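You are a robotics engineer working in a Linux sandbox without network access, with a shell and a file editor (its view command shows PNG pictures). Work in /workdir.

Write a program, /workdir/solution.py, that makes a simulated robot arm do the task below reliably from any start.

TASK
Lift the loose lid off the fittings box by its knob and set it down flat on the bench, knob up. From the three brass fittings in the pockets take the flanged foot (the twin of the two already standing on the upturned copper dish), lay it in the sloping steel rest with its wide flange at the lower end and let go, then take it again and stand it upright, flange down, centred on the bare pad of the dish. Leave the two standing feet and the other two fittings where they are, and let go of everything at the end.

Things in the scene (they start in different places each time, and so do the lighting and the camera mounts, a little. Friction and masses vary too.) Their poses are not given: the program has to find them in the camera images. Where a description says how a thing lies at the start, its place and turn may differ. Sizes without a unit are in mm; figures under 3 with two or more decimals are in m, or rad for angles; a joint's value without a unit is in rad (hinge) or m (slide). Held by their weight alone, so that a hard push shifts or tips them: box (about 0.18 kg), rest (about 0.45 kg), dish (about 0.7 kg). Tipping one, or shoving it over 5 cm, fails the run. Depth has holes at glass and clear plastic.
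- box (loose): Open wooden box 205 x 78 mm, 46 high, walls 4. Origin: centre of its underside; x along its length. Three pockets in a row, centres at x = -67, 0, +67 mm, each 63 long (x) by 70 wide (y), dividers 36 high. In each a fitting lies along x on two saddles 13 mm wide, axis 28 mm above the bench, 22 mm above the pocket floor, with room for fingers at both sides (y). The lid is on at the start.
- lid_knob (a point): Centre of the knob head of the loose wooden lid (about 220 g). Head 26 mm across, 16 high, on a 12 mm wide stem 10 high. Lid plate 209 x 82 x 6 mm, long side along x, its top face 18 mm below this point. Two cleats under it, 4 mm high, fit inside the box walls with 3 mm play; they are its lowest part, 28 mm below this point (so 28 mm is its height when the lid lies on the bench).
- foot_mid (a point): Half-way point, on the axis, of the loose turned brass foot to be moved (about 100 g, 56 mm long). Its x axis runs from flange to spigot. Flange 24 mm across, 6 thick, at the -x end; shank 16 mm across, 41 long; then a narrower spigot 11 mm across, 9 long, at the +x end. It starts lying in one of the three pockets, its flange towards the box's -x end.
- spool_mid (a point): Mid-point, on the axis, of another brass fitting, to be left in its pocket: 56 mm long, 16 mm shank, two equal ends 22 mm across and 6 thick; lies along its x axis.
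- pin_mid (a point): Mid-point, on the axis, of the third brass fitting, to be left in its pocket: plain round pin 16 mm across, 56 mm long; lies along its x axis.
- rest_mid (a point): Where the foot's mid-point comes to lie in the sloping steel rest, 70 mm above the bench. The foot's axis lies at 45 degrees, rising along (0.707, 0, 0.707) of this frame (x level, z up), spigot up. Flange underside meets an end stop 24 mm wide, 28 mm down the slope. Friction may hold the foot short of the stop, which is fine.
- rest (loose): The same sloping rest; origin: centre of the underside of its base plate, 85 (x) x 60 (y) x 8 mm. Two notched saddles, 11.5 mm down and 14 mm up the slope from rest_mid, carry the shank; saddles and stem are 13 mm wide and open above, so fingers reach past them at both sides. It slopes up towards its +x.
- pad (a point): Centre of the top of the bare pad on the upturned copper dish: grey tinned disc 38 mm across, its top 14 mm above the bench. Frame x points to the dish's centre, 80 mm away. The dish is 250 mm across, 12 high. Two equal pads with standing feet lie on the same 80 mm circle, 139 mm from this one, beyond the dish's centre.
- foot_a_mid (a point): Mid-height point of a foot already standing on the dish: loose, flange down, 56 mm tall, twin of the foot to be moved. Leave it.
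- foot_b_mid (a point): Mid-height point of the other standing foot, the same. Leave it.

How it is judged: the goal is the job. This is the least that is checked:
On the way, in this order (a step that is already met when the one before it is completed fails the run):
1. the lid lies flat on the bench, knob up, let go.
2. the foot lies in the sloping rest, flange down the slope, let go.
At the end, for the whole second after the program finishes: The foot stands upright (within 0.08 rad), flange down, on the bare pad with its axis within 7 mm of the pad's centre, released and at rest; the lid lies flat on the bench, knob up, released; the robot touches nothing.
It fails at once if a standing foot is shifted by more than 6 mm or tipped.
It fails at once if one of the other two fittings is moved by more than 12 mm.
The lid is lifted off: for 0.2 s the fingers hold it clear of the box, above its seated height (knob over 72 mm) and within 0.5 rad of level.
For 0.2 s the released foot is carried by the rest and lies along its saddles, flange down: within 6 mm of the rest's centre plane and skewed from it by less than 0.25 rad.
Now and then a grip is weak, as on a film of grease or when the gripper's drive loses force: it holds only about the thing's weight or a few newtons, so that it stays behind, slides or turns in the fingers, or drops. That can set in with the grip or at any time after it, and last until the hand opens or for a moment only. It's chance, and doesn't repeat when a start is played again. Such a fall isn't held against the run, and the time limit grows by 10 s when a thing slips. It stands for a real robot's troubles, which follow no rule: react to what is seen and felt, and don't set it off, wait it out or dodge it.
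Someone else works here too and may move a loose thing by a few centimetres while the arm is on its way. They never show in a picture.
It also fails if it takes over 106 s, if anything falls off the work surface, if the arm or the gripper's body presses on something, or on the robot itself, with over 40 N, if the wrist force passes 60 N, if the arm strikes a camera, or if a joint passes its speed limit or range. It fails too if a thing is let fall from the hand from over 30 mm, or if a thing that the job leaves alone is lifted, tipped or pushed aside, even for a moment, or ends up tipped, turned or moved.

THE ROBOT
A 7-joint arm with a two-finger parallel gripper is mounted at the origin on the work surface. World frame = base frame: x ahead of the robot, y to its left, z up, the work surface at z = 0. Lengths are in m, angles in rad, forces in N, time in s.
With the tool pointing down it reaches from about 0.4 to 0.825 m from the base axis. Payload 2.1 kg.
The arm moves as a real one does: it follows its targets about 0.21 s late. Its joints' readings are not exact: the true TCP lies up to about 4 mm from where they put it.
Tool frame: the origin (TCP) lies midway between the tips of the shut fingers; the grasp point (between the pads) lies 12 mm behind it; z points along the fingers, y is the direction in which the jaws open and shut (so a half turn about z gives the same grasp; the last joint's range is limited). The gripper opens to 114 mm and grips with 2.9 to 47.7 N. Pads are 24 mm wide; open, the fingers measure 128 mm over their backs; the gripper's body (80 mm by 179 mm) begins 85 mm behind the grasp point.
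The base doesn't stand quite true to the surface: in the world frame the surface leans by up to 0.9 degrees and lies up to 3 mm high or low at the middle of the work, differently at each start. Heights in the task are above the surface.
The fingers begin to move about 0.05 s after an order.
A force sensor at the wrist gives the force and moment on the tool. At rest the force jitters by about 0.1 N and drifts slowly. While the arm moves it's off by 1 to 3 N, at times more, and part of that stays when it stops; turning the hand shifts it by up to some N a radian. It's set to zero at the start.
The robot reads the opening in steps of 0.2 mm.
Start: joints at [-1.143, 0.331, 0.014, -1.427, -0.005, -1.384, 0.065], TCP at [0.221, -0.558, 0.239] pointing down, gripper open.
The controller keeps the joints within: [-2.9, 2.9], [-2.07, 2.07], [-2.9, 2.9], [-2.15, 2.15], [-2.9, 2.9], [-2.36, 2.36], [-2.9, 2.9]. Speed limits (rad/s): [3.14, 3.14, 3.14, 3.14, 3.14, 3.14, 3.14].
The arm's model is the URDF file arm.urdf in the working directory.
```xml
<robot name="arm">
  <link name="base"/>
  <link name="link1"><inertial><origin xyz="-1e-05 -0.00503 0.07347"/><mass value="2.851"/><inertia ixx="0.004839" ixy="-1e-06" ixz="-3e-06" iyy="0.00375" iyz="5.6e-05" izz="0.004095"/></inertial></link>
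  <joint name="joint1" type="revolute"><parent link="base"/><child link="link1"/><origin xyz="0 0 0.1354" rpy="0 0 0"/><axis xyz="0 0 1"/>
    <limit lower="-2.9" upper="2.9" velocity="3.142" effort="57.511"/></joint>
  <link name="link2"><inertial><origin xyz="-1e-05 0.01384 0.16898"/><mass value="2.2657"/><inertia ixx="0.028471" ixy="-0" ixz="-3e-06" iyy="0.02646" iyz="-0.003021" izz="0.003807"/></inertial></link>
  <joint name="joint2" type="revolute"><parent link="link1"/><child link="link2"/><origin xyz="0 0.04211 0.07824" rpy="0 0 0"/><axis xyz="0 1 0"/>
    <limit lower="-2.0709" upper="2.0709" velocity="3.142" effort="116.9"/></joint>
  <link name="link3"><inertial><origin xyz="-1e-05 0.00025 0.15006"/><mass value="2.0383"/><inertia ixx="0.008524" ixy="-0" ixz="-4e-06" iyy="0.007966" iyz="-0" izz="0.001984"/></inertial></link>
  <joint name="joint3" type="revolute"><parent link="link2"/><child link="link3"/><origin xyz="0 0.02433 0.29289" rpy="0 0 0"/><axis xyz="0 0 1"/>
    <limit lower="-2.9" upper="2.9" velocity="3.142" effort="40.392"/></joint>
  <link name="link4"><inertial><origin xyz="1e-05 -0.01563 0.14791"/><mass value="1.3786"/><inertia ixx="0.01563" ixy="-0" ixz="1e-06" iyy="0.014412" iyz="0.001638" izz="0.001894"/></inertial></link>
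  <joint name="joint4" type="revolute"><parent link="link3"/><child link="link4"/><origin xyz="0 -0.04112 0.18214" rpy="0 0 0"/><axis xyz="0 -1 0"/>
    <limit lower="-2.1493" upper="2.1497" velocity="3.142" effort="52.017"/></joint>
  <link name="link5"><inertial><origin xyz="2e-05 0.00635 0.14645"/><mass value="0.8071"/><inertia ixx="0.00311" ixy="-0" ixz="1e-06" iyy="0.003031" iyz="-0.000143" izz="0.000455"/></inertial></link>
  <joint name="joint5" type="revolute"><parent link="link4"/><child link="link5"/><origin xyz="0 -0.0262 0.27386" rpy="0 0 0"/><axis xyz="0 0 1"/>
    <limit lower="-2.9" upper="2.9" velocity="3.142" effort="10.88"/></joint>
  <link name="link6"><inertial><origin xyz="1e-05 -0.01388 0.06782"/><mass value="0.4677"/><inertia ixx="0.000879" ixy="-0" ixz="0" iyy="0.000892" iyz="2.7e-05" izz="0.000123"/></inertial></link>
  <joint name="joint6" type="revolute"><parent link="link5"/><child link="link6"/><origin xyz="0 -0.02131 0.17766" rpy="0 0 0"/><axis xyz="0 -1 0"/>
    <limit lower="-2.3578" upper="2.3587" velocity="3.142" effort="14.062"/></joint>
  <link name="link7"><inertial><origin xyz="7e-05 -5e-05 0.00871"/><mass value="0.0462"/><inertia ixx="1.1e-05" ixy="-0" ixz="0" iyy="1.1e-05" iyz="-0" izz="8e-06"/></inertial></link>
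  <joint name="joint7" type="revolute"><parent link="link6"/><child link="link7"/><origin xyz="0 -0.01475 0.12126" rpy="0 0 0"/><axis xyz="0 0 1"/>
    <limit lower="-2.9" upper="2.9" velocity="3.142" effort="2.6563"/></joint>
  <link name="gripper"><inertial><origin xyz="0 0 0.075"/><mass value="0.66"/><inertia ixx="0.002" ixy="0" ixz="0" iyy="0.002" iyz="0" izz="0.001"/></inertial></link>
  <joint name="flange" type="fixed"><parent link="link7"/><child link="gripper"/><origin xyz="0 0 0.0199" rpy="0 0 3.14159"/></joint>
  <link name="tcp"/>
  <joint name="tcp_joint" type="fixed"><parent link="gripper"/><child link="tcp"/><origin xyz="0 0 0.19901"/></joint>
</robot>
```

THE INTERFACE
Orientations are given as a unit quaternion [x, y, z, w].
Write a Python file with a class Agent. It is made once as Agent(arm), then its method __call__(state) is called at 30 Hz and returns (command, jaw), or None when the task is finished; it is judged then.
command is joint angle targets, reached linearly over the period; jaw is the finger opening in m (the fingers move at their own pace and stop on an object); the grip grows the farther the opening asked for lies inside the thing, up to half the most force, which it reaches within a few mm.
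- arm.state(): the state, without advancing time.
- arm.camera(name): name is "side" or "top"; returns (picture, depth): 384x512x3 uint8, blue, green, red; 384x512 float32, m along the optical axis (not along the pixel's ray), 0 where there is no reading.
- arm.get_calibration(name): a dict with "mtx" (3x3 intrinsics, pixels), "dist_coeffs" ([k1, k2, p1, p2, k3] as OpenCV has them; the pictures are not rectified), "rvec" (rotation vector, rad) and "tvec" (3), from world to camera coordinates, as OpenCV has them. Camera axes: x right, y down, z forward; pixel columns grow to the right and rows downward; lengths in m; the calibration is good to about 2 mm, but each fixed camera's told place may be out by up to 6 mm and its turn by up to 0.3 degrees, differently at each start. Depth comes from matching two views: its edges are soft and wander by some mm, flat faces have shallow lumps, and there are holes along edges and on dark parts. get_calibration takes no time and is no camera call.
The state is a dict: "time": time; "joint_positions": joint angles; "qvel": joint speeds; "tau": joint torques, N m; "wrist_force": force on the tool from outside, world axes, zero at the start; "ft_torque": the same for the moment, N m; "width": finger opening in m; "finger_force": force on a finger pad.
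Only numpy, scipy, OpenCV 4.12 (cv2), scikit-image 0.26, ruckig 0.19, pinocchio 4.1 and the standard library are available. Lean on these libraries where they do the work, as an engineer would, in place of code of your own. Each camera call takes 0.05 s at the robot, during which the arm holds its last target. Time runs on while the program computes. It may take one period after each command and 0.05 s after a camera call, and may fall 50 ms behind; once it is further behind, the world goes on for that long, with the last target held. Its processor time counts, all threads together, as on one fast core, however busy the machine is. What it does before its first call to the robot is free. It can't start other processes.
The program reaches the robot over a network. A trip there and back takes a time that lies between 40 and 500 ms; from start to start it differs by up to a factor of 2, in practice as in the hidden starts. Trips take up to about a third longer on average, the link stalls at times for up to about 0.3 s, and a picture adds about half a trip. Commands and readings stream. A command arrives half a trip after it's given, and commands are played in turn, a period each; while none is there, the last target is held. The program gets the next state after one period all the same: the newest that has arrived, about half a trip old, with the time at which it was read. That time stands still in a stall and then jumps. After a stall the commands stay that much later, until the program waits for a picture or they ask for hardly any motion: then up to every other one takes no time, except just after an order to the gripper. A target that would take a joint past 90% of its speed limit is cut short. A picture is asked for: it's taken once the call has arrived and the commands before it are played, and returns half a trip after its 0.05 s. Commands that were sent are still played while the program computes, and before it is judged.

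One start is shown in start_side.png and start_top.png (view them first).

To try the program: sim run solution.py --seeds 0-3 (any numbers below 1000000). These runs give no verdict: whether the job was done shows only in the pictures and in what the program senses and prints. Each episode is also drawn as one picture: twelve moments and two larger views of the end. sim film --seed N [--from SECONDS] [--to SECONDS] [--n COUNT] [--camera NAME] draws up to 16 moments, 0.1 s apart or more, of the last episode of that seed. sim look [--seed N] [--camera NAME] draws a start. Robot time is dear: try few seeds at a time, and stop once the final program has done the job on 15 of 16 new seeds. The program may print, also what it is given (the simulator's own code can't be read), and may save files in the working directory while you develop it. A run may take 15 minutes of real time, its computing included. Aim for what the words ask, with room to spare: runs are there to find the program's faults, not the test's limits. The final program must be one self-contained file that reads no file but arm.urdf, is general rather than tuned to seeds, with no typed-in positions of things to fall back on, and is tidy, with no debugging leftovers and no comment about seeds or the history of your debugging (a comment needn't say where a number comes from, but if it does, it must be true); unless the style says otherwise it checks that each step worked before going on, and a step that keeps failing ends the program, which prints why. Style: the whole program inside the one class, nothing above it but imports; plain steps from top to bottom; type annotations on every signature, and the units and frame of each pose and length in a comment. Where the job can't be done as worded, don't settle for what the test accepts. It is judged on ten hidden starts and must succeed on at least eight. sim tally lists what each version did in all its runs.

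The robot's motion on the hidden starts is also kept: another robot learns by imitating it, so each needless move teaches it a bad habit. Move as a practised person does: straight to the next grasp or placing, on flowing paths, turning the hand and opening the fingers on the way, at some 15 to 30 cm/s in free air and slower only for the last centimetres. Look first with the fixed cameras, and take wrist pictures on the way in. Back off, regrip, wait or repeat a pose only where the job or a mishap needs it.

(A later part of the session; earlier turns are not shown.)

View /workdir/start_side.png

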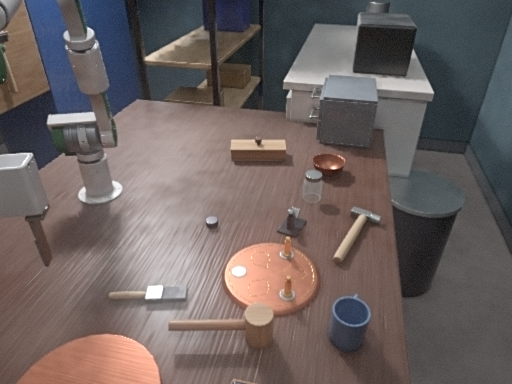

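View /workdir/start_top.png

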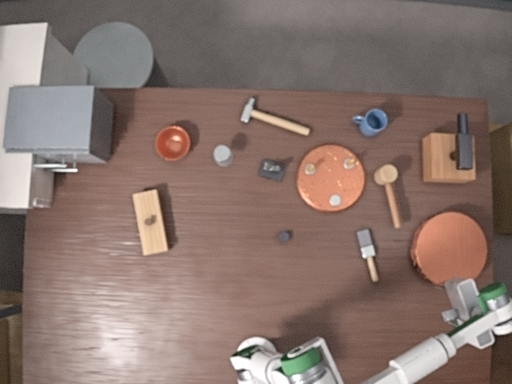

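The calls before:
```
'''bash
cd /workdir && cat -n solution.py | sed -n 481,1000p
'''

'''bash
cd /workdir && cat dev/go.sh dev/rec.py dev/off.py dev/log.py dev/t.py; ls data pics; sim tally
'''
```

```text
   481	    def hold(self, seconds: float) -> Steps:
   482	        for _ in range(round(seconds * self.RATE)):
   483	            yield self.command(self.pose)
   484	
   485	    def stand_clear(self, place: np.ndarray, side: int) -> Steps:
   486	        """Swing the empty hand to the left (1) or right (-1) of `place` (x, y, ...) and look."""
   487	        self.holding, self.jaw = False, max(self.jaw, 0.04)
   488	        azimuth = np.clip(np.arctan2(place[1], place[0]) + 0.6 * side, -0.9, 1.45)
   489	        yaw = np.clip(self.pose[3], azimuth - 2.2, azimuth + 2.2)
   490	        clear = np.array([0.5 * np.cos(azimuth), 0.5 * np.sin(azimuth), 0.16, yaw, 0.0])
   491	        yield from self.move(*self.rise(self.TRAVEL, self.pose), (clear, self.FAST))
   492	        yield from self.look()
   493	
   494	    def command(self, pose: np.ndarray) -> tuple[np.ndarray, float]:
   495	        """Joint targets and jaw opening for a hand pose."""
   496	        self.fresh = False  # whether the last pictures still show the present
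   497	        self.stride, self.pose, self.joints = pose - self.pose, pose, self.solve(pose, self.joints)
   498	        return self.joints, self.jaw
   499	
   500	    def solve(self, pose: np.ndarray, joints: np.ndarray) -> np.ndarray:
   501	        """Inverse kinematics for a hand pose, from `joints`; the third joint stays, which keeps the elbow up."""
   502	        goal, joints, used = self.frame(pose), joints.copy(), [0, 1, 3, 4, 5, 6]
   503	        for _ in range(4):
   504	            hand = self.hand_frame(joints)
   505	            error = np.array([goal[:3, 3] - hand[:3, 3], pin.log3(goal[:3, :3] @ hand[:3, :3].T)]) @ self.base[:3, :3]
   506	            jacobian = pin.computeFrameJacobian(
   507	                self.robot, self.robot_data, joints, self.tcp, pin.LOCAL_WORLD_ALIGNED)[:, used]
   508	            joints[used] += np.linalg.solve(jacobian.T @ jacobian + 1e-4 * np.eye(6), jacobian.T @ error.ravel())
   509	        return joints
   510	
   511	    def hand_frame(self, joints: np.ndarray) -> np.ndarray:
   512	        """The hand's frame (4x4) in the bench frame."""
   513	        pin.framesForwardKinematics(self.robot, self.robot_data, joints)
   514	        return self.base @ self.robot_data.oMf[self.tcp].homogeneous @ np.diag([1.0, -1, -1, 1])
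   515	
   516	    def measured(self) -> np.ndarray:
   517	        """Where the joints' readings put the TCP, bench frame."""
   518	        return self.hand_frame(self.state["joint_positions"])[:3, 3]
   519	
   520	    # ------------------------------------------------------------------ looking
   521	
   522	    def look(self) -> Steps:
   523	        """Let the arm catch up, then take both pictures."""
   524	        yield from self.hold(0.25)
   525	        self.take_pictures()
   526	
   527	    def confirm(self, label: str, model: Model, pose: np.ndarray, least: float = 0.004) -> Steps:
   528	        """Return a thing's pose in the last look; if the hand hides it, rise and look once more."""
   529	        found, seen = self.find_again(model, pose, least)
   530	        if not seen:
   531	            yield from self.move((self.raised(self.pose, 0.08), self.FAST))
   532	            yield from self.look()
   533	            found, seen = self.find_again(model, pose, least)
   534	        if not seen:
   535	            raise RuntimeError(f"the {label} is no longer to be seen")
   536	        if np.linalg.norm(found[:2] - pose[:2]) > 0.008:
   537	            self.say(f"the {label} has moved by {np.linalg.norm(found[:2] - pose[:2]) * 1000:.0f} mm")
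   538	        return found
   539	
   540	    def find_again(self, model: Model, pose: np.ndarray, least: float = 0.004) -> tuple[np.ndarray, bool]:
   541	        """A thing's pose near `pose`, and whether it shows. Shifts under `least` m are put down to the poorer view."""
   542	        turn, covers = 0.15 * (model != self.pad_model), self.hand_covers()
   543	        found, score = self.search(model, [pose + [0, 0, 0, yaw, 0] for yaw in {-turn, 0.0, turn}],
   544	                                   self.grid(0.06), covers=covers)
   545	        if score < 0.35:
   546	            return pose, False
   547	        found = self.fit(model, found, [0.01, 0.01, 0, turn, 0], covers=covers)
   548	        moved = np.linalg.norm(found[:2] - pose[:2]) > least or abs(found[3] - pose[3]) > 0.08
   549	        return found if moved else pose, True
   550	
   551	    def hand_covers(self) -> list[np.ndarray]:
   552	        """Convex parts (bench frame) of the hand, and of the foot in it, that may hide things."""
   553	        hand, eye = self.hand_frame(self.state["joint_positions"]), self.cams["side"]["pose"][:3, 3]
   554	        covers = self.finger_model(hand, eye) + self.placed(hand, [self.block((-26, 26), (-90, 90), (105, 200))])
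   555	        return covers + self.placed(hand, self.foot_model(self.held, eye) if self.holding else [])
   556	
   557	    def sight_hand(self, within: float, trust: float) -> None:
   558	        """Find the hand `within` m of where the joints put it, and move the base by the share `trust` of that."""
   559	        def model(shift: np.ndarray, eye: np.ndarray) -> list[np.ndarray]:
   560	            return [part + shift[:3] for part in parts[tuple(eye)]]
   561	
   562	        parts = {tuple(cam["pose"][:3, 3]): self.hand_model(self.hand_frame(cam["joints"]), cam["pose"][:3, 3])
   563	                 for cam in self.cams.values()}
   564	        wrist = self.placed(self.hand_frame(self.state["joint_positions"]), [self.drum(24, (199, 340))])
   565	        shift, _ = self.search(model, [np.zeros(5)], self.grid(within, within * 2 / 3, within / 6), covers=wrist)
   566	        shift = self.fit(model, shift, [0.01, 0.01, 0.01, 0, 0], covers=wrist)
   567	        self.say(f"DBG hand {(shift[:3] * 1000).round(1)} {_:.2f}")
   568	        if np.abs(shift).max() < within + 0.004:
   569	            self.base[:3, 3] += trust * shift[:3]
   570	            self.pose = self.pose + trust * shift
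   571	
   572	    def detect(self) -> tuple[np.ndarray, np.ndarray, np.ndarray, np.ndarray]:
   573	        """Rough poses of lid, rest, bare pad and dish from the top camera."""
   574	        chart, yaws = self.chart(0.052), np.radians(np.arange(-90, 90, 10))
   575	        plates = [self.oblong(0.209, 0.082, yaw, 0.12) for yaw in yaws]
   576	        lid = self.match(yaws, (chart["light"], plates), (chart["height"].clip(0, 0.06), plates))
   577	        chart = self.chart(0.01)
   578	        warmth, height = chart["warmth"], chart["height"].clip(0, 0.07)
   579	        rest = self.match(yaws, (-warmth, [self.oblong(0.085, 0.06, yaw, 0.056) for yaw in yaws]),
   580	                          (height, [self.oblong(0.056, 0.022, yaw, 0.056) for yaw in yaws]))
   581	        disc = [cv2.circle(np.zeros((71, 71), np.float32), (35, 35), round(0.12 / self.CELL), 1, -1)]
   582	        dish = self.match([0.0], (warmth, disc), (height, disc))
   583	        ring = np.abs(np.linalg.norm(self.cells - dish[:3], axis=2) - 0.08) < 0.012
   584	        pad = np.r_[self.cells[ring][cv2.GaussianBlur(warmth, (0, 0), 2.5)[ring].argmin()], 0, 0]
   585	        return lid, rest, pad, dish
   586	
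   587	    def map_bench(self) -> None:
   588	        """Chart how high things stand (m) and what is yellow before anything is moved."""
   589	        self.heights = np.abs(cv2.blur(self.chart(0.0)["height"], (3, 3))) - 0.003
   590	        points = self.cloud("side")
   591	        raised = cv2.erode((cv2.medianBlur(points[..., 2], 5) > 0.009).astype(np.uint8), np.ones((2, 2)))
   592	        points = points[raised > 0]
   593	        index = np.round((points[:, 1::-1] - self.cells[0, 0, 1::-1]) / self.CELL).astype(int)
   594	        inside = ((index >= 0) & (index < self.heights.shape)).all(1)
   595	        np.maximum.at(self.heights, tuple(index[inside].T), points[inside, 2])
   596	        self.first_yellow = cv2.dilate(cv2.GaussianBlur(self.chart(0.025)["yellow"], (0, 0), 1), np.ones((3, 3)))
   597	        self.first_yellow[self.within(self.box, self.cells, 0.13, 0.07)] = 0
   598	
   599	    def spot_lid(self) -> tuple[np.ndarray, float]:
   600	        """Pose of a dropped lid, taken at its knob, and its tilt in rad."""
   601	        def model(pose: np.ndarray, eye: np.ndarray) -> list[np.ndarray]:
   602	            return self.lid_model(pose, eye)[:2]
   603	
   604	        chart, yaws = self.chart(0.03), self.box[3] + np.radians(np.arange(-90, 90, 10))
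   605	        plates = [self.oblong(0.209, 0.082, yaw, 0.12) for yaw in yaws]
   606	        lid = self.match(yaws, (chart["light"], plates), (chart["yellow"].clip(0, 10), plates))
   607	        points = self.cloud("top").reshape(-1, 3)
   608	        points = points[self.within(lid, points, 0.085, 0.026) & ~self.within(lid, points, 0.025, 0.026)]
   609	        if len(points) < 100 or np.linalg.norm(lid[:2] - self.box[:2]) > 0.4:
   610	            raise RuntimeError("the lid is nowhere to be seen")
   611	        plane = np.linalg.lstsq(np.c_[points[:, :2] - lid[:2], np.ones(len(points))], points[:, 2], rcond=None)[0]
   612	        lid[2] = plane[2] - 0.052
   613	        lid, _ = self.search(model, [lid], self.grid(0.016), ["top"])
   614	        lid = self.fit(model, lid, [0.01, 0.01, 0, 0.2, 0], ["top"])
   615	        lid[:2] -= 0.018 * plane[:2]
   616	        return lid, float(np.arctan(np.linalg.norm(plane[:2])))
   617	
   618	    def spot_foot(self, near: np.ndarray, radius: float) -> np.ndarray | None:
   619	        """Pose of new brass within `radius` m of point `near`; if it lies loose, its yaw may be half a turn out."""
   620	        chart = self.chart(0.025)
   621	        eye = self.cams["top"]["pose"][:3, 3]
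   622	        brass = cv2.GaussianBlur(chart["yellow"], (0, 0), 1) - np.maximum(self.first_yellow, np.median(chart["yellow"]))
   623	        in_box, pocket = self.within(self.box, self.cells, 0.115, 0.05), self.in_pocket()
   624	        brass[in_box] -= 4.0  # the wood is a little yellow itself
   625	        brass[in_box & ~self.within(pocket, self.cells, 0.031, 0.05)] = 0
   626	        brass[self.within(self.lid, self.cells, 0.12, 0.056)] = 0
   627	        brass[cv2.dilate((chart["height"] > 0.1).astype(np.uint8), np.ones((3, 3))) > 0] = 0
   628	        brass[np.linalg.norm(self.cells[..., :2] - near[:2], axis=2) > radius] = 0
   629	        for turn in (-1, 1):  # the two standing feet
   630	            other = (self.pad - self.dish)[:2] @ [1, 1j] * np.exp(2j * np.pi / 3 * turn) + self.dish[:2] @ [1, 1j]
   631	            brass[np.abs(self.cells[..., :2] @ [1, 1j] - other) < 0.04] = 0
   632	        peak = np.unravel_index(cv2.GaussianBlur(brass, (0, 0), 1.5).argmax(), brass.shape)
   633	        if brass[peak] < 3.0:
   634	            return None
   635	        blobs = cv2.connectedComponents((brass > 0.45 * brass[peak]).astype(np.uint8))[1]
   636	        blob = self.cells[blobs == blobs[peak]] + [0, 0, 0.025]
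   637	        spreads, axes = np.linalg.eigh(np.cov(blob[:, :2].T, bias=True))
   638	        yaw, ray = np.arctan2(axes[1, 1], axes[0, 1]), blob.mean(0) - eye
   639	        on_rest, on_saddles, standing = (eye + ray * (height - eye[2]) / ray[2] for height in (0.072, 0.03, 0.05))
   640	        self.say(f"DBG blob {brass[peak]:.1f} {np.sqrt(spreads).round(4) * 1000} {(self.seen_from(self.rest, on_rest) * 1000).round(1)}")
   641	        if self.within(self.rest, on_rest, 0.016, 0.007):
   642	            return self.off_slope(0, 0.0005)
   643	        if self.within(pocket, on_saddles, 0.012, 0.005) and abs(np.sin(yaw - pocket[3])) < 0.2:
   644	            return pocket
   645	        floor = (0.014 if np.linalg.norm(standing[:2] - self.pad[:2]) < 0.025 else
   646	                 0.012 if np.linalg.norm(standing[:2] - self.dish[:2]) < 0.125 else
   647	                 0.008 if self.within(self.rest, standing, 0.042, 0.03) else
   648	                 0.006 if self.within(self.box, standing, 0.1, 0.037) else 0.0)
   649	        if spreads[1] > 0.0105 ** 2:
   650	            return np.r_[eye + ray * (floor + 0.01 - eye[2]) / ray[2], yaw, 0.1]
   651	        return self.spot_standing(standing[:2], floor)
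   652	
   653	    def spot_standing(self, place: np.ndarray, floor: float) -> np.ndarray:
   654	        """Pose of a foot that stands near `place` (x, y) on height `floor`, from the side camera."""
   655	        def model(pose: np.ndarray, eye: np.ndarray) -> list[np.ndarray]:
   656	            return self.foot_model(pose, eye) + self.pad_model(self.pad, eye) * (floor > 0.013)
   657	
   658	        foot = np.r_[place, floor + 0.028, 0, -np.pi / 2]
   659	        foot, _ = self.search(self.foot_model, [foot], self.grid(0.006, step=0.001), ["side"])
   660	        foot = self.fit(model, foot, [0.005, 0.005, 0, 0, 0], ["side"], self.hand_covers())
   661	        return self.upright(foot[:2], floor, np.array([0, 0, 0.012, 0, -1.13]))
   662	
   663	    def lying_poses(self, foot: np.ndarray) -> list[np.ndarray]:
   664	        """The two ways round that a loose foot near pose `foot` may lie, the likelier first."""
   665	        poses, misfits = [], []
   666	        for turn in (0, np.pi):
   667	            pose, _ = self.search(self.foot_model, [foot + [0, 0, 0, turn, 0]], self.grid(0.008, step=0.001))
   668	            poses.append(self.fit(self.foot_model, pose, [0.004, 0.004, 0, 0.15, 0]))
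   669	            misfits.append(self.shape_misfits(poses[-1])[0])
   670	        return [poses[index] for index in np.argsort(misfits)]
   671	
   672	    def rank_pockets(self) -> list[tuple[float, float, float]]:
   673	        """Guesses at the foot as (misfit, pocket's x in the box in m, yaw in the box), the likeliest first."""
   674	        misfits = [self.shape_misfits(self.shifted(self.box, pocket, 0.028)) for pocket in self.POCKETS]
   675	        guesses = []
   676	        for index, pocket in enumerate(self.POCKETS):
   677	            one, other = {0, 1, 2} - {index}
   678	            others = min(misfits[one][2] + misfits[other][3], misfits[one][3] + misfits[other][2])
   679	            guesses += [(misfits[index][way] + others, pocket, way * np.pi) for way in (0, 1)]
   680	        self.say(f"DBG pockets {[(round(g[0], 2), g[1], round(g[2])) for g in sorted(guesses)[:3]]}")
   681	        return sorted(guesses)
   682	
   683	    def shape_misfits(self, middle: np.ndarray) -> list[float]:
   684	        """How badly each of FITTINGS, lying at pose `middle`, explains the top picture.
   685	
   686	        The shine across a fitting, the shadow along it and the floor behind it are all left free.
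   687	        Lengths here are in mm in the fitting's frame.
   688	        """
   689	        def tents(values: np.ndarray, span: float, count: int) -> np.ndarray:
   690	            knots = np.linspace(-span, span, count)
   691	            return (1 - np.abs(values[..., None] - knots) / (knots[1] - knots[0])).clip(0)
< truncated lines 212-312 >
...eight: float) -> dict[str, np.ndarray]:
   793	        """The top picture laid onto the cells at `height` m: three measures of colour, and the seen height in m."""
   794	        pixels = self.project("top", self.cells + [0, 0, height]).astype(np.float32)
   795	        layers = np.dstack([self.cams["top"]["plain"], cv2.medianBlur(self.cloud("top")[..., 2], 3)])
   796	        light, red, blue, seen = cv2.split(cv2.remap(layers, pixels, None, cv2.INTER_LINEAR))
   797	        return {"light": light, "warmth": red - blue, "yellow": -blue - 0.75 * red, "height": seen}
   798	
   799	    # ------------------------------------------------------------------ fitting models to pictures
   800	
   801	    def match(self, yaws: Sequence[float], *patterns: tuple[np.ndarray, Sequence[np.ndarray]]) -> np.ndarray:
   802	        """Pose within the arm's reach at which all charts best match their templates (one for each yaw)."""
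   803	        border = len(patterns[0][1][0]) // 2
   804	        cells = self.cells[border:-border, border:-border]
   805	        reach = np.linalg.norm(cells, axis=2)
   806	        scores = np.repeat([1.0 * ((reach > 0.3) & (reach < 0.86) & (np.abs(cells[..., 1]) < 0.66))], len(yaws), 0)
   807	        for chart, templates in patterns:
   808	            scores *= [cv2.matchTemplate(chart, cv2.GaussianBlur(template, (0, 0), 0.8), cv2.TM_CCOEFF_NORMED).clip(0)
   809	                       for template in templates]
   810	        turn, row, column = np.unravel_index(scores.argmax(), scores.shape)
   811	        return np.r_[cells[row, column], yaws[turn], 0]
   812	
   813	    def search(self, model: Model, poses: Sequence[np.ndarray], shifts: np.ndarray, names: Sequence[str] = BOTH,
   814	               covers: Sequence[np.ndarray] = ()) -> tuple[np.ndarray, float]:
   815	        """Of all `poses` moved by all `shifts` (bench frame), the one that explains most of the pictures (0 to 1)."""
   816	        best, found = 0.0, poses[0]
   817	        for pose in poses:
   818	            views = [self.explained(name, model(pose, self.cams[name]["pose"][:3, 3]), shifts, covers)
   819	                     for name in names]
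   820	            scores = sum(share * score for share, score in views) / (sum(share for share, _ in views) + 1e-9)
   821	            if scores.max() > best:
   822	                best, found = scores.max(), pose + np.r_[shifts[scores.argmax()], 0, 0]
   823	        return found, best
   824	
   825	    def explained(self, name: str, parts: Sequence[np.ndarray], shifts: np.ndarray,
   826	                  covers: Sequence[np.ndarray]) -> tuple[float, np.ndarray]:
   827	        """The share of the parts that is in view, and for each shift the share of the contrast that they explain."""
   828	        def correlate(image: np.ndarray, kernel: np.ndarray) -> np.ndarray:
   829	            return cv2.matchTemplate(image, kernel, cv2.TM_CCORR)
   830	
   831	        window = self.window(name, parts)
   832	        layers = self.draw(name, parts, window)
   833	        used = self.in_view(name, parts, window, layers, covers)
   834	        share = (1 - layers[used][:, -1]).sum() / ((1 - layers[..., -1]).sum() + 1e-9)
   835	        if share < 0.2:
   836	            return 0.0, np.zeros(len(shifts))
   837	        centre = np.vstack(parts).mean(0)
   838	        moves = self.project(name, centre + shifts) - self.project(name, centre)
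   839	        margin = int(np.abs(moves).max()) + 2
   840	        rows, columns = (np.arange(span.start - margin, span.stop + margin) for span in window)
   841	        picture = self.cams[name]["plain"].take(rows, 0, mode="clip").take(columns, 1, mode="clip")
   842	        channels = cv2.split((picture - picture.mean((0, 1))) * np.float32([1, 2.5, 2.5]))
   843	        values, axes = np.linalg.eigh(layers[used].T @ layers[used] + 0.005 * np.eye(layers.shape[2]))
   844	        basis = cv2.split(((layers * used[..., None]) @ (axes / np.sqrt(values))).astype(np.float32))
   845	        mask = used.astype(np.float32)
   846	        flat = sum(correlate(channel, mask) ** 2 for channel in channels) / mask.sum()
   847	        total = correlate(sum(channel ** 2 for channel in channels), mask)
   848	        modelled = sum(correlate(channel, layer) ** 2 for channel in channels for layer in basis)
   849	        score = (modelled - flat) / (total - flat + 30 * mask.sum())
   850	        return share, cv2.remap(score, (moves + margin)[None].astype(np.float32), None, cv2.INTER_LINEAR)[0]
   851	
   852	    def fit(self, model: Model, start: np.ndarray, spread: Sequence[float], names: Sequence[str] = BOTH,
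   853	            covers: Sequence[np.ndarray] = ()) -> np.ndarray:
   854	        """Refine pose `start` to a fraction of a pixel; `spread` is its doubt per entry (m, rad), 0 to keep it."""
   855	        pose, free = np.array(start, float), np.flatnonzero(spread)
   856	        prior = np.diag(np.array(spread)[free] ** -2.0)
   857	        for _ in range(8):
   858	            normal, pull = prior.copy(), prior @ (start - pose)[free]
   859	            for name in names:
   860	                eye = self.cams[name]["pose"][:3, 3]
   861	                parts = model(pose, eye)
   862	                window = self.window(name, parts)
   863	                layers = self.draw(name, parts, window)
   864	                used = self.in_view(name, parts, window, layers, covers)
   865	                if used.sum() < 30:
   866	                    continue
   867	                shares = layers[used]
   868	                unmix = np.linalg.solve(shares.T @ shares + 0.05 * np.eye(shares.shape[1]), shares.T)
   869	                colours, misfit = self.paint(self.cams[name]["linear"][window], layers, used, unmix)
   870	                slopes = np.stack([
   871	                    np.einsum("nk,nkc->nc", self.draw(name, model(pose + nudge, eye), window)[used] - shares, colours)
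   872	                    / nudge.sum() for nudge in np.diag([3e-4, 3e-4, 3e-4, 5e-3, 5e-3])[free]], 2)
   873	                slopes -= np.tensordot(shares, np.tensordot(unmix, slopes, 1), 1)
   874	                edge = misfit[shares.max(1) < 0.9]
   875	                whiten = np.linalg.inv(np.linalg.cholesky(edge.T @ edge / (len(edge) + 1) + np.eye(3)))
   876	                misfit, slopes = misfit @ whiten.T, (whiten @ slopes).reshape(-1, len(free))
   877	                weighted = slopes.T * np.repeat(1 / (8 + 1.3 * (misfit ** 2).sum(1)), 3)
   878	                normal += weighted @ slopes
   879	                pull += weighted @ misfit.ravel()
   880	            step = np.linalg.solve(normal, pull)
   881	            pose[free] += 1.3 * step
   882	            if step @ normal @ step < 0.1:
   883	                break
   884	        return pose
   885	
   886	    @staticmethod
   887	    def paint(picture: np.ndarray, layers: np.ndarray, used: np.ndarray,
   888	              unmix: np.ndarray) -> tuple[np.ndarray, np.ndarray]:
   889	        """Give each layer the gently varying colour that suits the picture; return colours and misfit by pixel."""
   890	        mean = picture[used].mean(0)
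   891	        colours = unmix @ (picture[used] - mean) + mean
   892	        left = np.dstack([picture - layers @ colours, np.ones(used.shape)]).astype(np.float32)
   893	        shading = np.stack([cv2.GaussianBlur(left * ((layer > 0.85) & used)[..., None], (0, 0), 3)[used]
   894	                            for layer in cv2.split(layers)], 1)
   895	        colours = colours + shading[..., :3] / (shading[..., 3:] + 0.02)
   896	        return colours, picture[used] - np.einsum("nk,nkc->nc", layers[used], colours)
   897	
   898	    def window(self, name: str, parts: Sequence[np.ndarray]) -> Window:
   899	        """The patch of a picture around bench-frame parts."""
   900	        pixels = self.project(name, np.vstack(parts))
   901	        low = (pixels.min(0) - 6).clip(0, (510, 382)).astype(int)
   902	        high = (pixels.max(0) + 8).clip(2, (512, 384)).astype(int)
   903	        return np.s_[low[1]:high[1], low[0]:high[0]]
   904	
   905	    def fill(self, name: str, part: np.ndarray, window: Window) -> np.ndarray:
   906	        """How much of each pixel a convex bench-frame part covers."""
   907	        corners = cv2.convexHull(self.project(name, part).astype(np.float32))[:, 0]
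   908	        sides = np.roll(corners, -1, 0) - corners
   909	        sides /= np.linalg.norm(sides, axis=1, keepdims=True) + 1e-9
   910	        rows, columns = (index.astype(np.float32) for index in np.ogrid[window])
   911	        (x, y), (along_x, along_y) = corners.T[..., None, None], sides.T[..., None, None]
   912	        return ((along_x * (rows - y) - along_y * (columns - x)).min(0) + 0.5).clip(0, 1)
   913	
   914	    def draw(self, name: str, parts: Sequence[np.ndarray], window: Window) -> np.ndarray:
   915	        """One layer for each part and a last one for the background, blurred as the camera does."""
   916	        layers, uncovered = [], 1.0
   917	        for part in parts:
   918	            layers.append(uncovered * self.fill(name, part, window))
   919	            uncovered = uncovered - layers[-1]
   920	        return cv2.GaussianBlur(np.dstack(layers + [uncovered]), (0, 0), 0.95)
   921	
   922	    def in_view(self, name: str, parts: Sequence[np.ndarray], window: Window, layers: np.ndarray,
   923	                covers: Sequence[np.ndarray]) -> np.ndarray:
   924	        """Pixels on or next to the parts that neither `covers` nor anything nearer the camera hides."""
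   925	        cam = self.cams[name]
   926	        nearest = ((np.vstack(parts) - cam["pose"][:3, 3]) @ cam["pose"][:3, 2]).min()
   927	        nearer = (cam["depth"][window] > 0) & (cam["depth"][window] < nearest - 0.03)
   928	        hidden = cv2.morphologyEx(nearer.astype(np.uint8), cv2.MORPH_OPEN, np.ones((2, 2)))
   929	        for cover in covers:
   930	            hidden[self.fill(name, cover, window) > 0.5] = 1
   931	        near = cv2.dilate((layers[..., -1] < 0.5).astype(np.uint8), np.ones((9, 9)))
   932	        return (near > 0) & (cv2.dilate(hidden, np.ones((5, 5))) == 0)
   933	
   934	    # ------------------------------------------------------------------ models
   935	    # Sizes are in mm in each thing's own frame. The parts come back as corner points in m in the bench
   936	    # frame, nearest first as seen from the camera position `eye` (m, bench frame).
   937	
   938	    def lid_model(self, pose: np.ndarray, eye: np.ndarray) -> list[np.ndarray]:
   939	        """Knob, plate and the box under it."""
   940	        return self.placed(self.frame(pose), [self.drum(13, (64, 76)), self.block((-104.5, 104.5), (-41, 41), (52,)),
   941	                                              self.block((-104, 104), (-40, 40), (0, 52))])
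   942	
   943	    def box_model(self, pose: np.ndarray, eye: np.ndarray) -> list[np.ndarray]:
   944	        """Row of fittings, opening, rim and walls."""
   945	        return self.placed(self.frame(pose), [
   946	            self.block((-97, 97), (-6, 6), (34,)), self.block((-98.5, 98.5), (-35, 35), (46,)),
   947	            self.block((-102.5, 102.5), (-39, 39), (46,)), self.block((-102.5, 102.5), (-39, 39), (0, 46))])
   948	
   949	    def rest_model(self, pose: np.ndarray, eye: np.ndarray) -> list[np.ndarray]:
   950	        """Saddles, stem, end stop and base plate."""
   951	        saddles, stop = self.placed(self.frame(np.array([0, 0, 0.07, 0, -np.pi / 4])), [
   952	            self.block((-15, 17), (-6.5, 6.5), (-16, -5)), self.block((-32, -28), (-12, 12), (-20, 7))])
   953	        return self.placed(self.frame(pose), [
   954	            saddles, self.block((23,), (-6.5, 6.5), (8, 58)), self.block((2, 23), (-6.5, 6.5), (8, 55)), stop,
   955	            self.block((-42.5, 42.5), (-30, 30), (8,)), self.block((-42.5, 42.5), (-30, 30), (0, 8))])
   956	
   957	    def pad_model(self, pose: np.ndarray, eye: np.ndarray) -> list[np.ndarray]:
   958	        return self.placed(self.frame(pose), [self.drum(19, (14,))])
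   959	
   960	    def foot_model(self, pose: np.ndarray, eye: np.ndarray) -> list[np.ndarray]:
   961	        """Spigot, shank, flange, and the face of the flange that shows."""
   962	        flange, shank, spigot = (self.drum(radius, ends)[:, ::-1] for radius, *ends in self.FOOT)
   963	        underside, shoulder = np.split(flange, 2)
   964	        spigot_first = self.seen_from(pose, eye)[0] > 0
   965	        return self.placed(self.frame(pose),
   966	                           [spigot, shank, shoulder, flange] if spigot_first else [underside, flange, shank, spigot])
   967	
   968	    def finger_model(self, hand: np.ndarray, eye: np.ndarray) -> list[np.ndarray]:
   969	        """The two fingers of a hand with frame `hand` (4x4, bench frame)."""
   970	        half, near = self.state["width"] * 500, np.copysign(1, (eye - hand[:3, 3]) @ hand[:3, 1])
   971	        return self.placed(hand, [np.vstack([self.block((-12, 12), (side * (half + 1), side * (half + 7)), (0,)),
   972	                                             self.block((-12, 12), (side * (half + 2), side * (half + 11)), (105,))])
   973	                                  for side in (near, -near)])
   974	
   975	    def hand_model(self, hand: np.ndarray, eye: np.ndarray) -> list[np.ndarray]:
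   976	        """The faces that show of the gripper's rounded body, its slides and fingers; `hand` as for the fingers."""
   977	        def slab(inset: float, z: Sequence[float]) -> np.ndarray:
   978	            corners = (10 - inset) * np.array([(1, 0), (0.74, 0.74), (0, 1)]) + (15, 79.5)
   979	            return np.vstack([self.block((-x, x), (-y, y), z) for x, y in corners])
   980	
   981	        view, half = (eye - hand[:3, 3]) @ hand[:3, :3] * 1000, self.state["width"] * 500
   982	        parts = [slab(6, (199,)), slab(0, (199,))] if view[2] > 220 else [slab(1, (117,))] if view[2] < 97 else []
   983	        if abs(view[0]) > 45:
   984	            parts.append(self.block((np.sign(view[0]) * 25,), (-84.5, 84.5), (117, 199)))
   985	        parts += [slab(0, (117, 199)), self.block((-20, 20), (-half - 32, half + 32), (103, 117))]
   986	        return self.placed(hand, parts) + self.finger_model(hand, eye)
   987	
   988	    # ------------------------------------------------------------------ geometry
   989	
   990	    @staticmethod
   991	    def frame(pose: np.ndarray) -> np.ndarray:
   992	        """A pose as a 4x4 matrix."""
   993	        matrix = np.eye(4)
   994	        matrix[:3, :3], matrix[:3, 3] = pin.rpy.rpyToMatrix(0.0, float(pose[4]), float(pose[3])), pose[:3]
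   995	        return matrix
   996	
   997	    @staticmethod
   998	    def raised(pose: np.ndarray, height: float) -> np.ndarray:
   999	        """A pose moved `height` m up the bench frame's z."""
  1000	        return pose + [0, 0, height, 0, 0]
```

```text
cd /workdir; cat solution.py dev/rec.py > dev/recorded.py; python dev/run.py dev/recorded.py $1 ${2:-r} | grep -v -e 'data/cap_' -e 'printed:' | sed 's/(forces smoothed.*limit)//'

import pickle as _p, time as _t
_A=Agent
class _Arm:
    def __init__(s,arm): s.arm=arm; s.calls=[]
    def get_calibration(s,n): return s.arm.get_calibration(n)
    def camera(s,n):
        r=s.arm.camera(n); s.calls.append(('cam',n,r)); return r
    def state(s):
        r=s.arm.state(); s.calls.append(('state',r)); return r
class Agent(_A):
    def __init__(s,arm): super().__init__(_Arm(arm))
    def __call__(s,st):
        s.arm.calls.append(('tick',st))
        try: r=super().__call__(st)
        except Exception:
            import traceback; print(traceback.format_exc()); r=None
        if r is not None: s.arm.calls.append(('cmd',r[0].copy(),r[1],s.pose.copy(),s.base.copy()))
        else:
            fn='/workdir/data/cap_%d.pkl'%_t.time_ns(); _p.dump({'cal':{n:s.arm.get_calibration(n) for n in s.BOTH},'calls':s.arm.calls},open(fn,'wb')); print(fn)
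        return r
import sys,pickle,time,numpy as np,cv2
sys.path.insert(0,'/workdir')
from solution import Agent
np.set_printoptions(precision=3,suppress=True,linewidth=200)
class Fake:
    def __init__(s,cal): s.cal=cal
    def get_calibration(s,n): return s.cal[n]
    def camera(s,n): return s.pics[n]
    def state(s): return s.st
def start(i):
    d=pickle.load(open(f'/workdir/data/s{i}.pkl','rb')); f=Fake(d['cal']); f.pics={n:d[n][0] for n in('top','side')}; f.st=d['state']; a=Agent(f); a.state=f.st; return a
def looks(fn):
    d=pickle.load(open(f'/workdir/data/{fn}.pkl','rb')); L=[]; c=d['calls']; cmd=None
    for k,x in enumerate(c):
        if x[0]=='cmd': cmd=x
        if x[0]=='cam':
            if x[1]=='top': L.append({'pics':{},'cmd':cmd})
            L[-1]['pics'][x[1]]=x[2]
            if c[k+1][0]=='state': L[-1]['st']=c[k+1][1]; L[-1]['st_'+x[1]]=c[k+1][1]
    return d,L
def load(a,l):
    a.arm.pics=l['pics']; a.arm.st=a.state=l.get('st',a.arm.st if hasattr(a.arm,'st') else None); a.take_pictures()
def episode(fn):
    d,L=looks(fn); a=Agent(Fake(d['cal'])); L[0]['st']=d['calls'][0][1]; load(a,L[0]); a.survey(); return a,L,d
def crop(a,n,centre,r,size,parts=(),gam=.7):
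    c=a.project(n,np.array(centre[:3])).round(); k=size/(2*r+1); b=cv2.cvtColor(a.cams[n]['plain'],cv2.COLOR_YCrCb2BGR).clip(0,255).astype(np.uint8)
    im=cv2.resize((255*(cv2.getRectSubPix(b,(2*r+1,2*r+1),tuple(c))/255.)**gam).astype(np.uint8),(size,size),interpolation=cv2.INTER_CUBIC)
    for P in parts: cv2.polylines(im,[cv2.convexHull((((a.project(n,P)-c+r+.5)*k-.5)*16).astype(np.int32))],True,(0,255,0),1,cv2.LINE_AA,4)
    return im
def sheet(ims,cols,fn='v'):
    ims=list(ims)+[ims[0]*0]*(-len(ims)%cols); cv2.imwrite(f'/workdir/pics/{fn}.png',np.vstack([np.hstack(ims[i:i+cols]) for i in range(0,len(ims),cols)]))
eye=lambda a,n:a.cams[n]['pose'][:3,3]

def at(a,L,k,kb=None):
    load(a,L[k]); a.base=L[k if kb is None else kb]['cmd'][4].copy()
    for n in a.BOTH: a.cams[n]['joints']=L[k]['st_'+n]['joint_positions']
from off import *
d,L=looks(sys.argv[1]); a=Agent(Fake(d['cal'])); k=0
for x in d['calls']:
    if x[0]=='tick': st=x[1]
    if x[0]=='cam' and float(sys.argv[2])<st['time']<float(sys.argv[3]): print('cam')
    if x[0]=='cmd' and float(sys.argv[2])<st['time']<float(sys.argv[3]):
        a.base=x[4]; k+=1
        if k%int(sys.argv[4])==0: print(round(st['time'],2),(x[3][:3]*1000).round(1),x[3][3:].round(2),(a.hand_frame(st['joint_positions'])[:3,3]*1000).round(1),st['wrist_force'].round(1),round(st['width']*1000,1),round(st['finger_force'],1),x[2])
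from off import *
s0=Agent.search
def srch(s,*a,**k):
    r=s0(s,*a,**k); SC.append(round(r[1],2).item() if hasattr(r[1],'item') else r[1]); return r
Agent.search=srch
for i in range(20):
    SC=[]; a=start(i); t=time.process_time(); a.survey(); t=time.process_time()-t
    print(i,a.lid,a.rest,a.pad,SC,[round(s0(a,a.rest_model,[a.rest+[0,0,0,y,0]],a.grid(.016))[1],2).item() for y in(0,np.pi)],round(t,2))
for i in range(4):
    a,L,d=episode(f'b{i}'); a.lid=a.lid_spot(); a.pocket,a.way=(0,-.067,-.067,.067)[i],0; SC=[]
    for k,m,p in((1,a.lid_model,'box'),(2,a.box_model,'box'),(3,a.box_model,'box'),(4,a.rest_model,'rest'),(6,a.pad_model,'pad')):
        at(a,L,k); setattr(a,p,a.find_again(m,getattr(a,p))[0])
    print(SC)
    for k in(5,7):
        at(a,L,k); t=time.process_time(); f=a.spot_foot(a.measured(),.15); print(i,k,f,None if f is None or k==5 else (f-a.pad)[:2]*1000,round(time.process_time()-t,2))
    print('box',a.spot_foot(a.box,.15),'lid',a.spot_lid(),a.lid)
data:
a0.pkl
a1.pkl
a2.pkl
a3.pkl
a4.pkl
a5.pkl
b0.pkl
b1.pkl
b2.pkl
b3.pkl
e3.pkl
restguess.npy
s0.pkl
s1.pkl
s10.pkl
s11.pkl
s12.pkl
s13.pkl
s14.pkl
s15.pkl
s16.pkl
s17.pkl
s18.pkl
s19.pkl
s2.pkl
s3.pkl
s4.pkl
s5.pkl
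s6.pkl
s7.pkl
s8.pkl
s9.pkl

pics:
film_21_3.png
film_27_0.png
film_27_1.png
film_27_2.png
film_27_3.png
film_27_4.png
film_27_5.png
film_31_0.png
film_31_1.png
film_31_2.png
film_31_3.png
look_1.png
look_2.png
look_3.png
part_0_1.png
v.png
w.png
version 1, dev/cap.py: 4 runs, on seeds 0-3; peak wrist force 0 N, highest fall 0 mm, largest shift of a thing to be left alone 0 mm
version 2, dev/cap.py: 16 runs, on seeds 4-19; peak wrist force 0 N, highest fall 0 mm, largest shift of a thing to be left alone 0 mm
version 3, dev/explore.py: 1 runs, on seeds 3; peak wrist force 1 N, highest fall 0 mm, largest shift of a thing to be left alone 0 mm
version 4, dev/recorded.py: 6 runs, on seeds 0-5; peak wrist force 17 N, highest fall 0 mm, largest shift of a thing to be left alone 8 mm
version 5, dev/recorded.py: 4 runs, on seeds 0-3; peak wrist force 50 N, highest fall 2 mm, largest shift of a thing to be left alone 91 mm
The program as it stands hasn't run.
```

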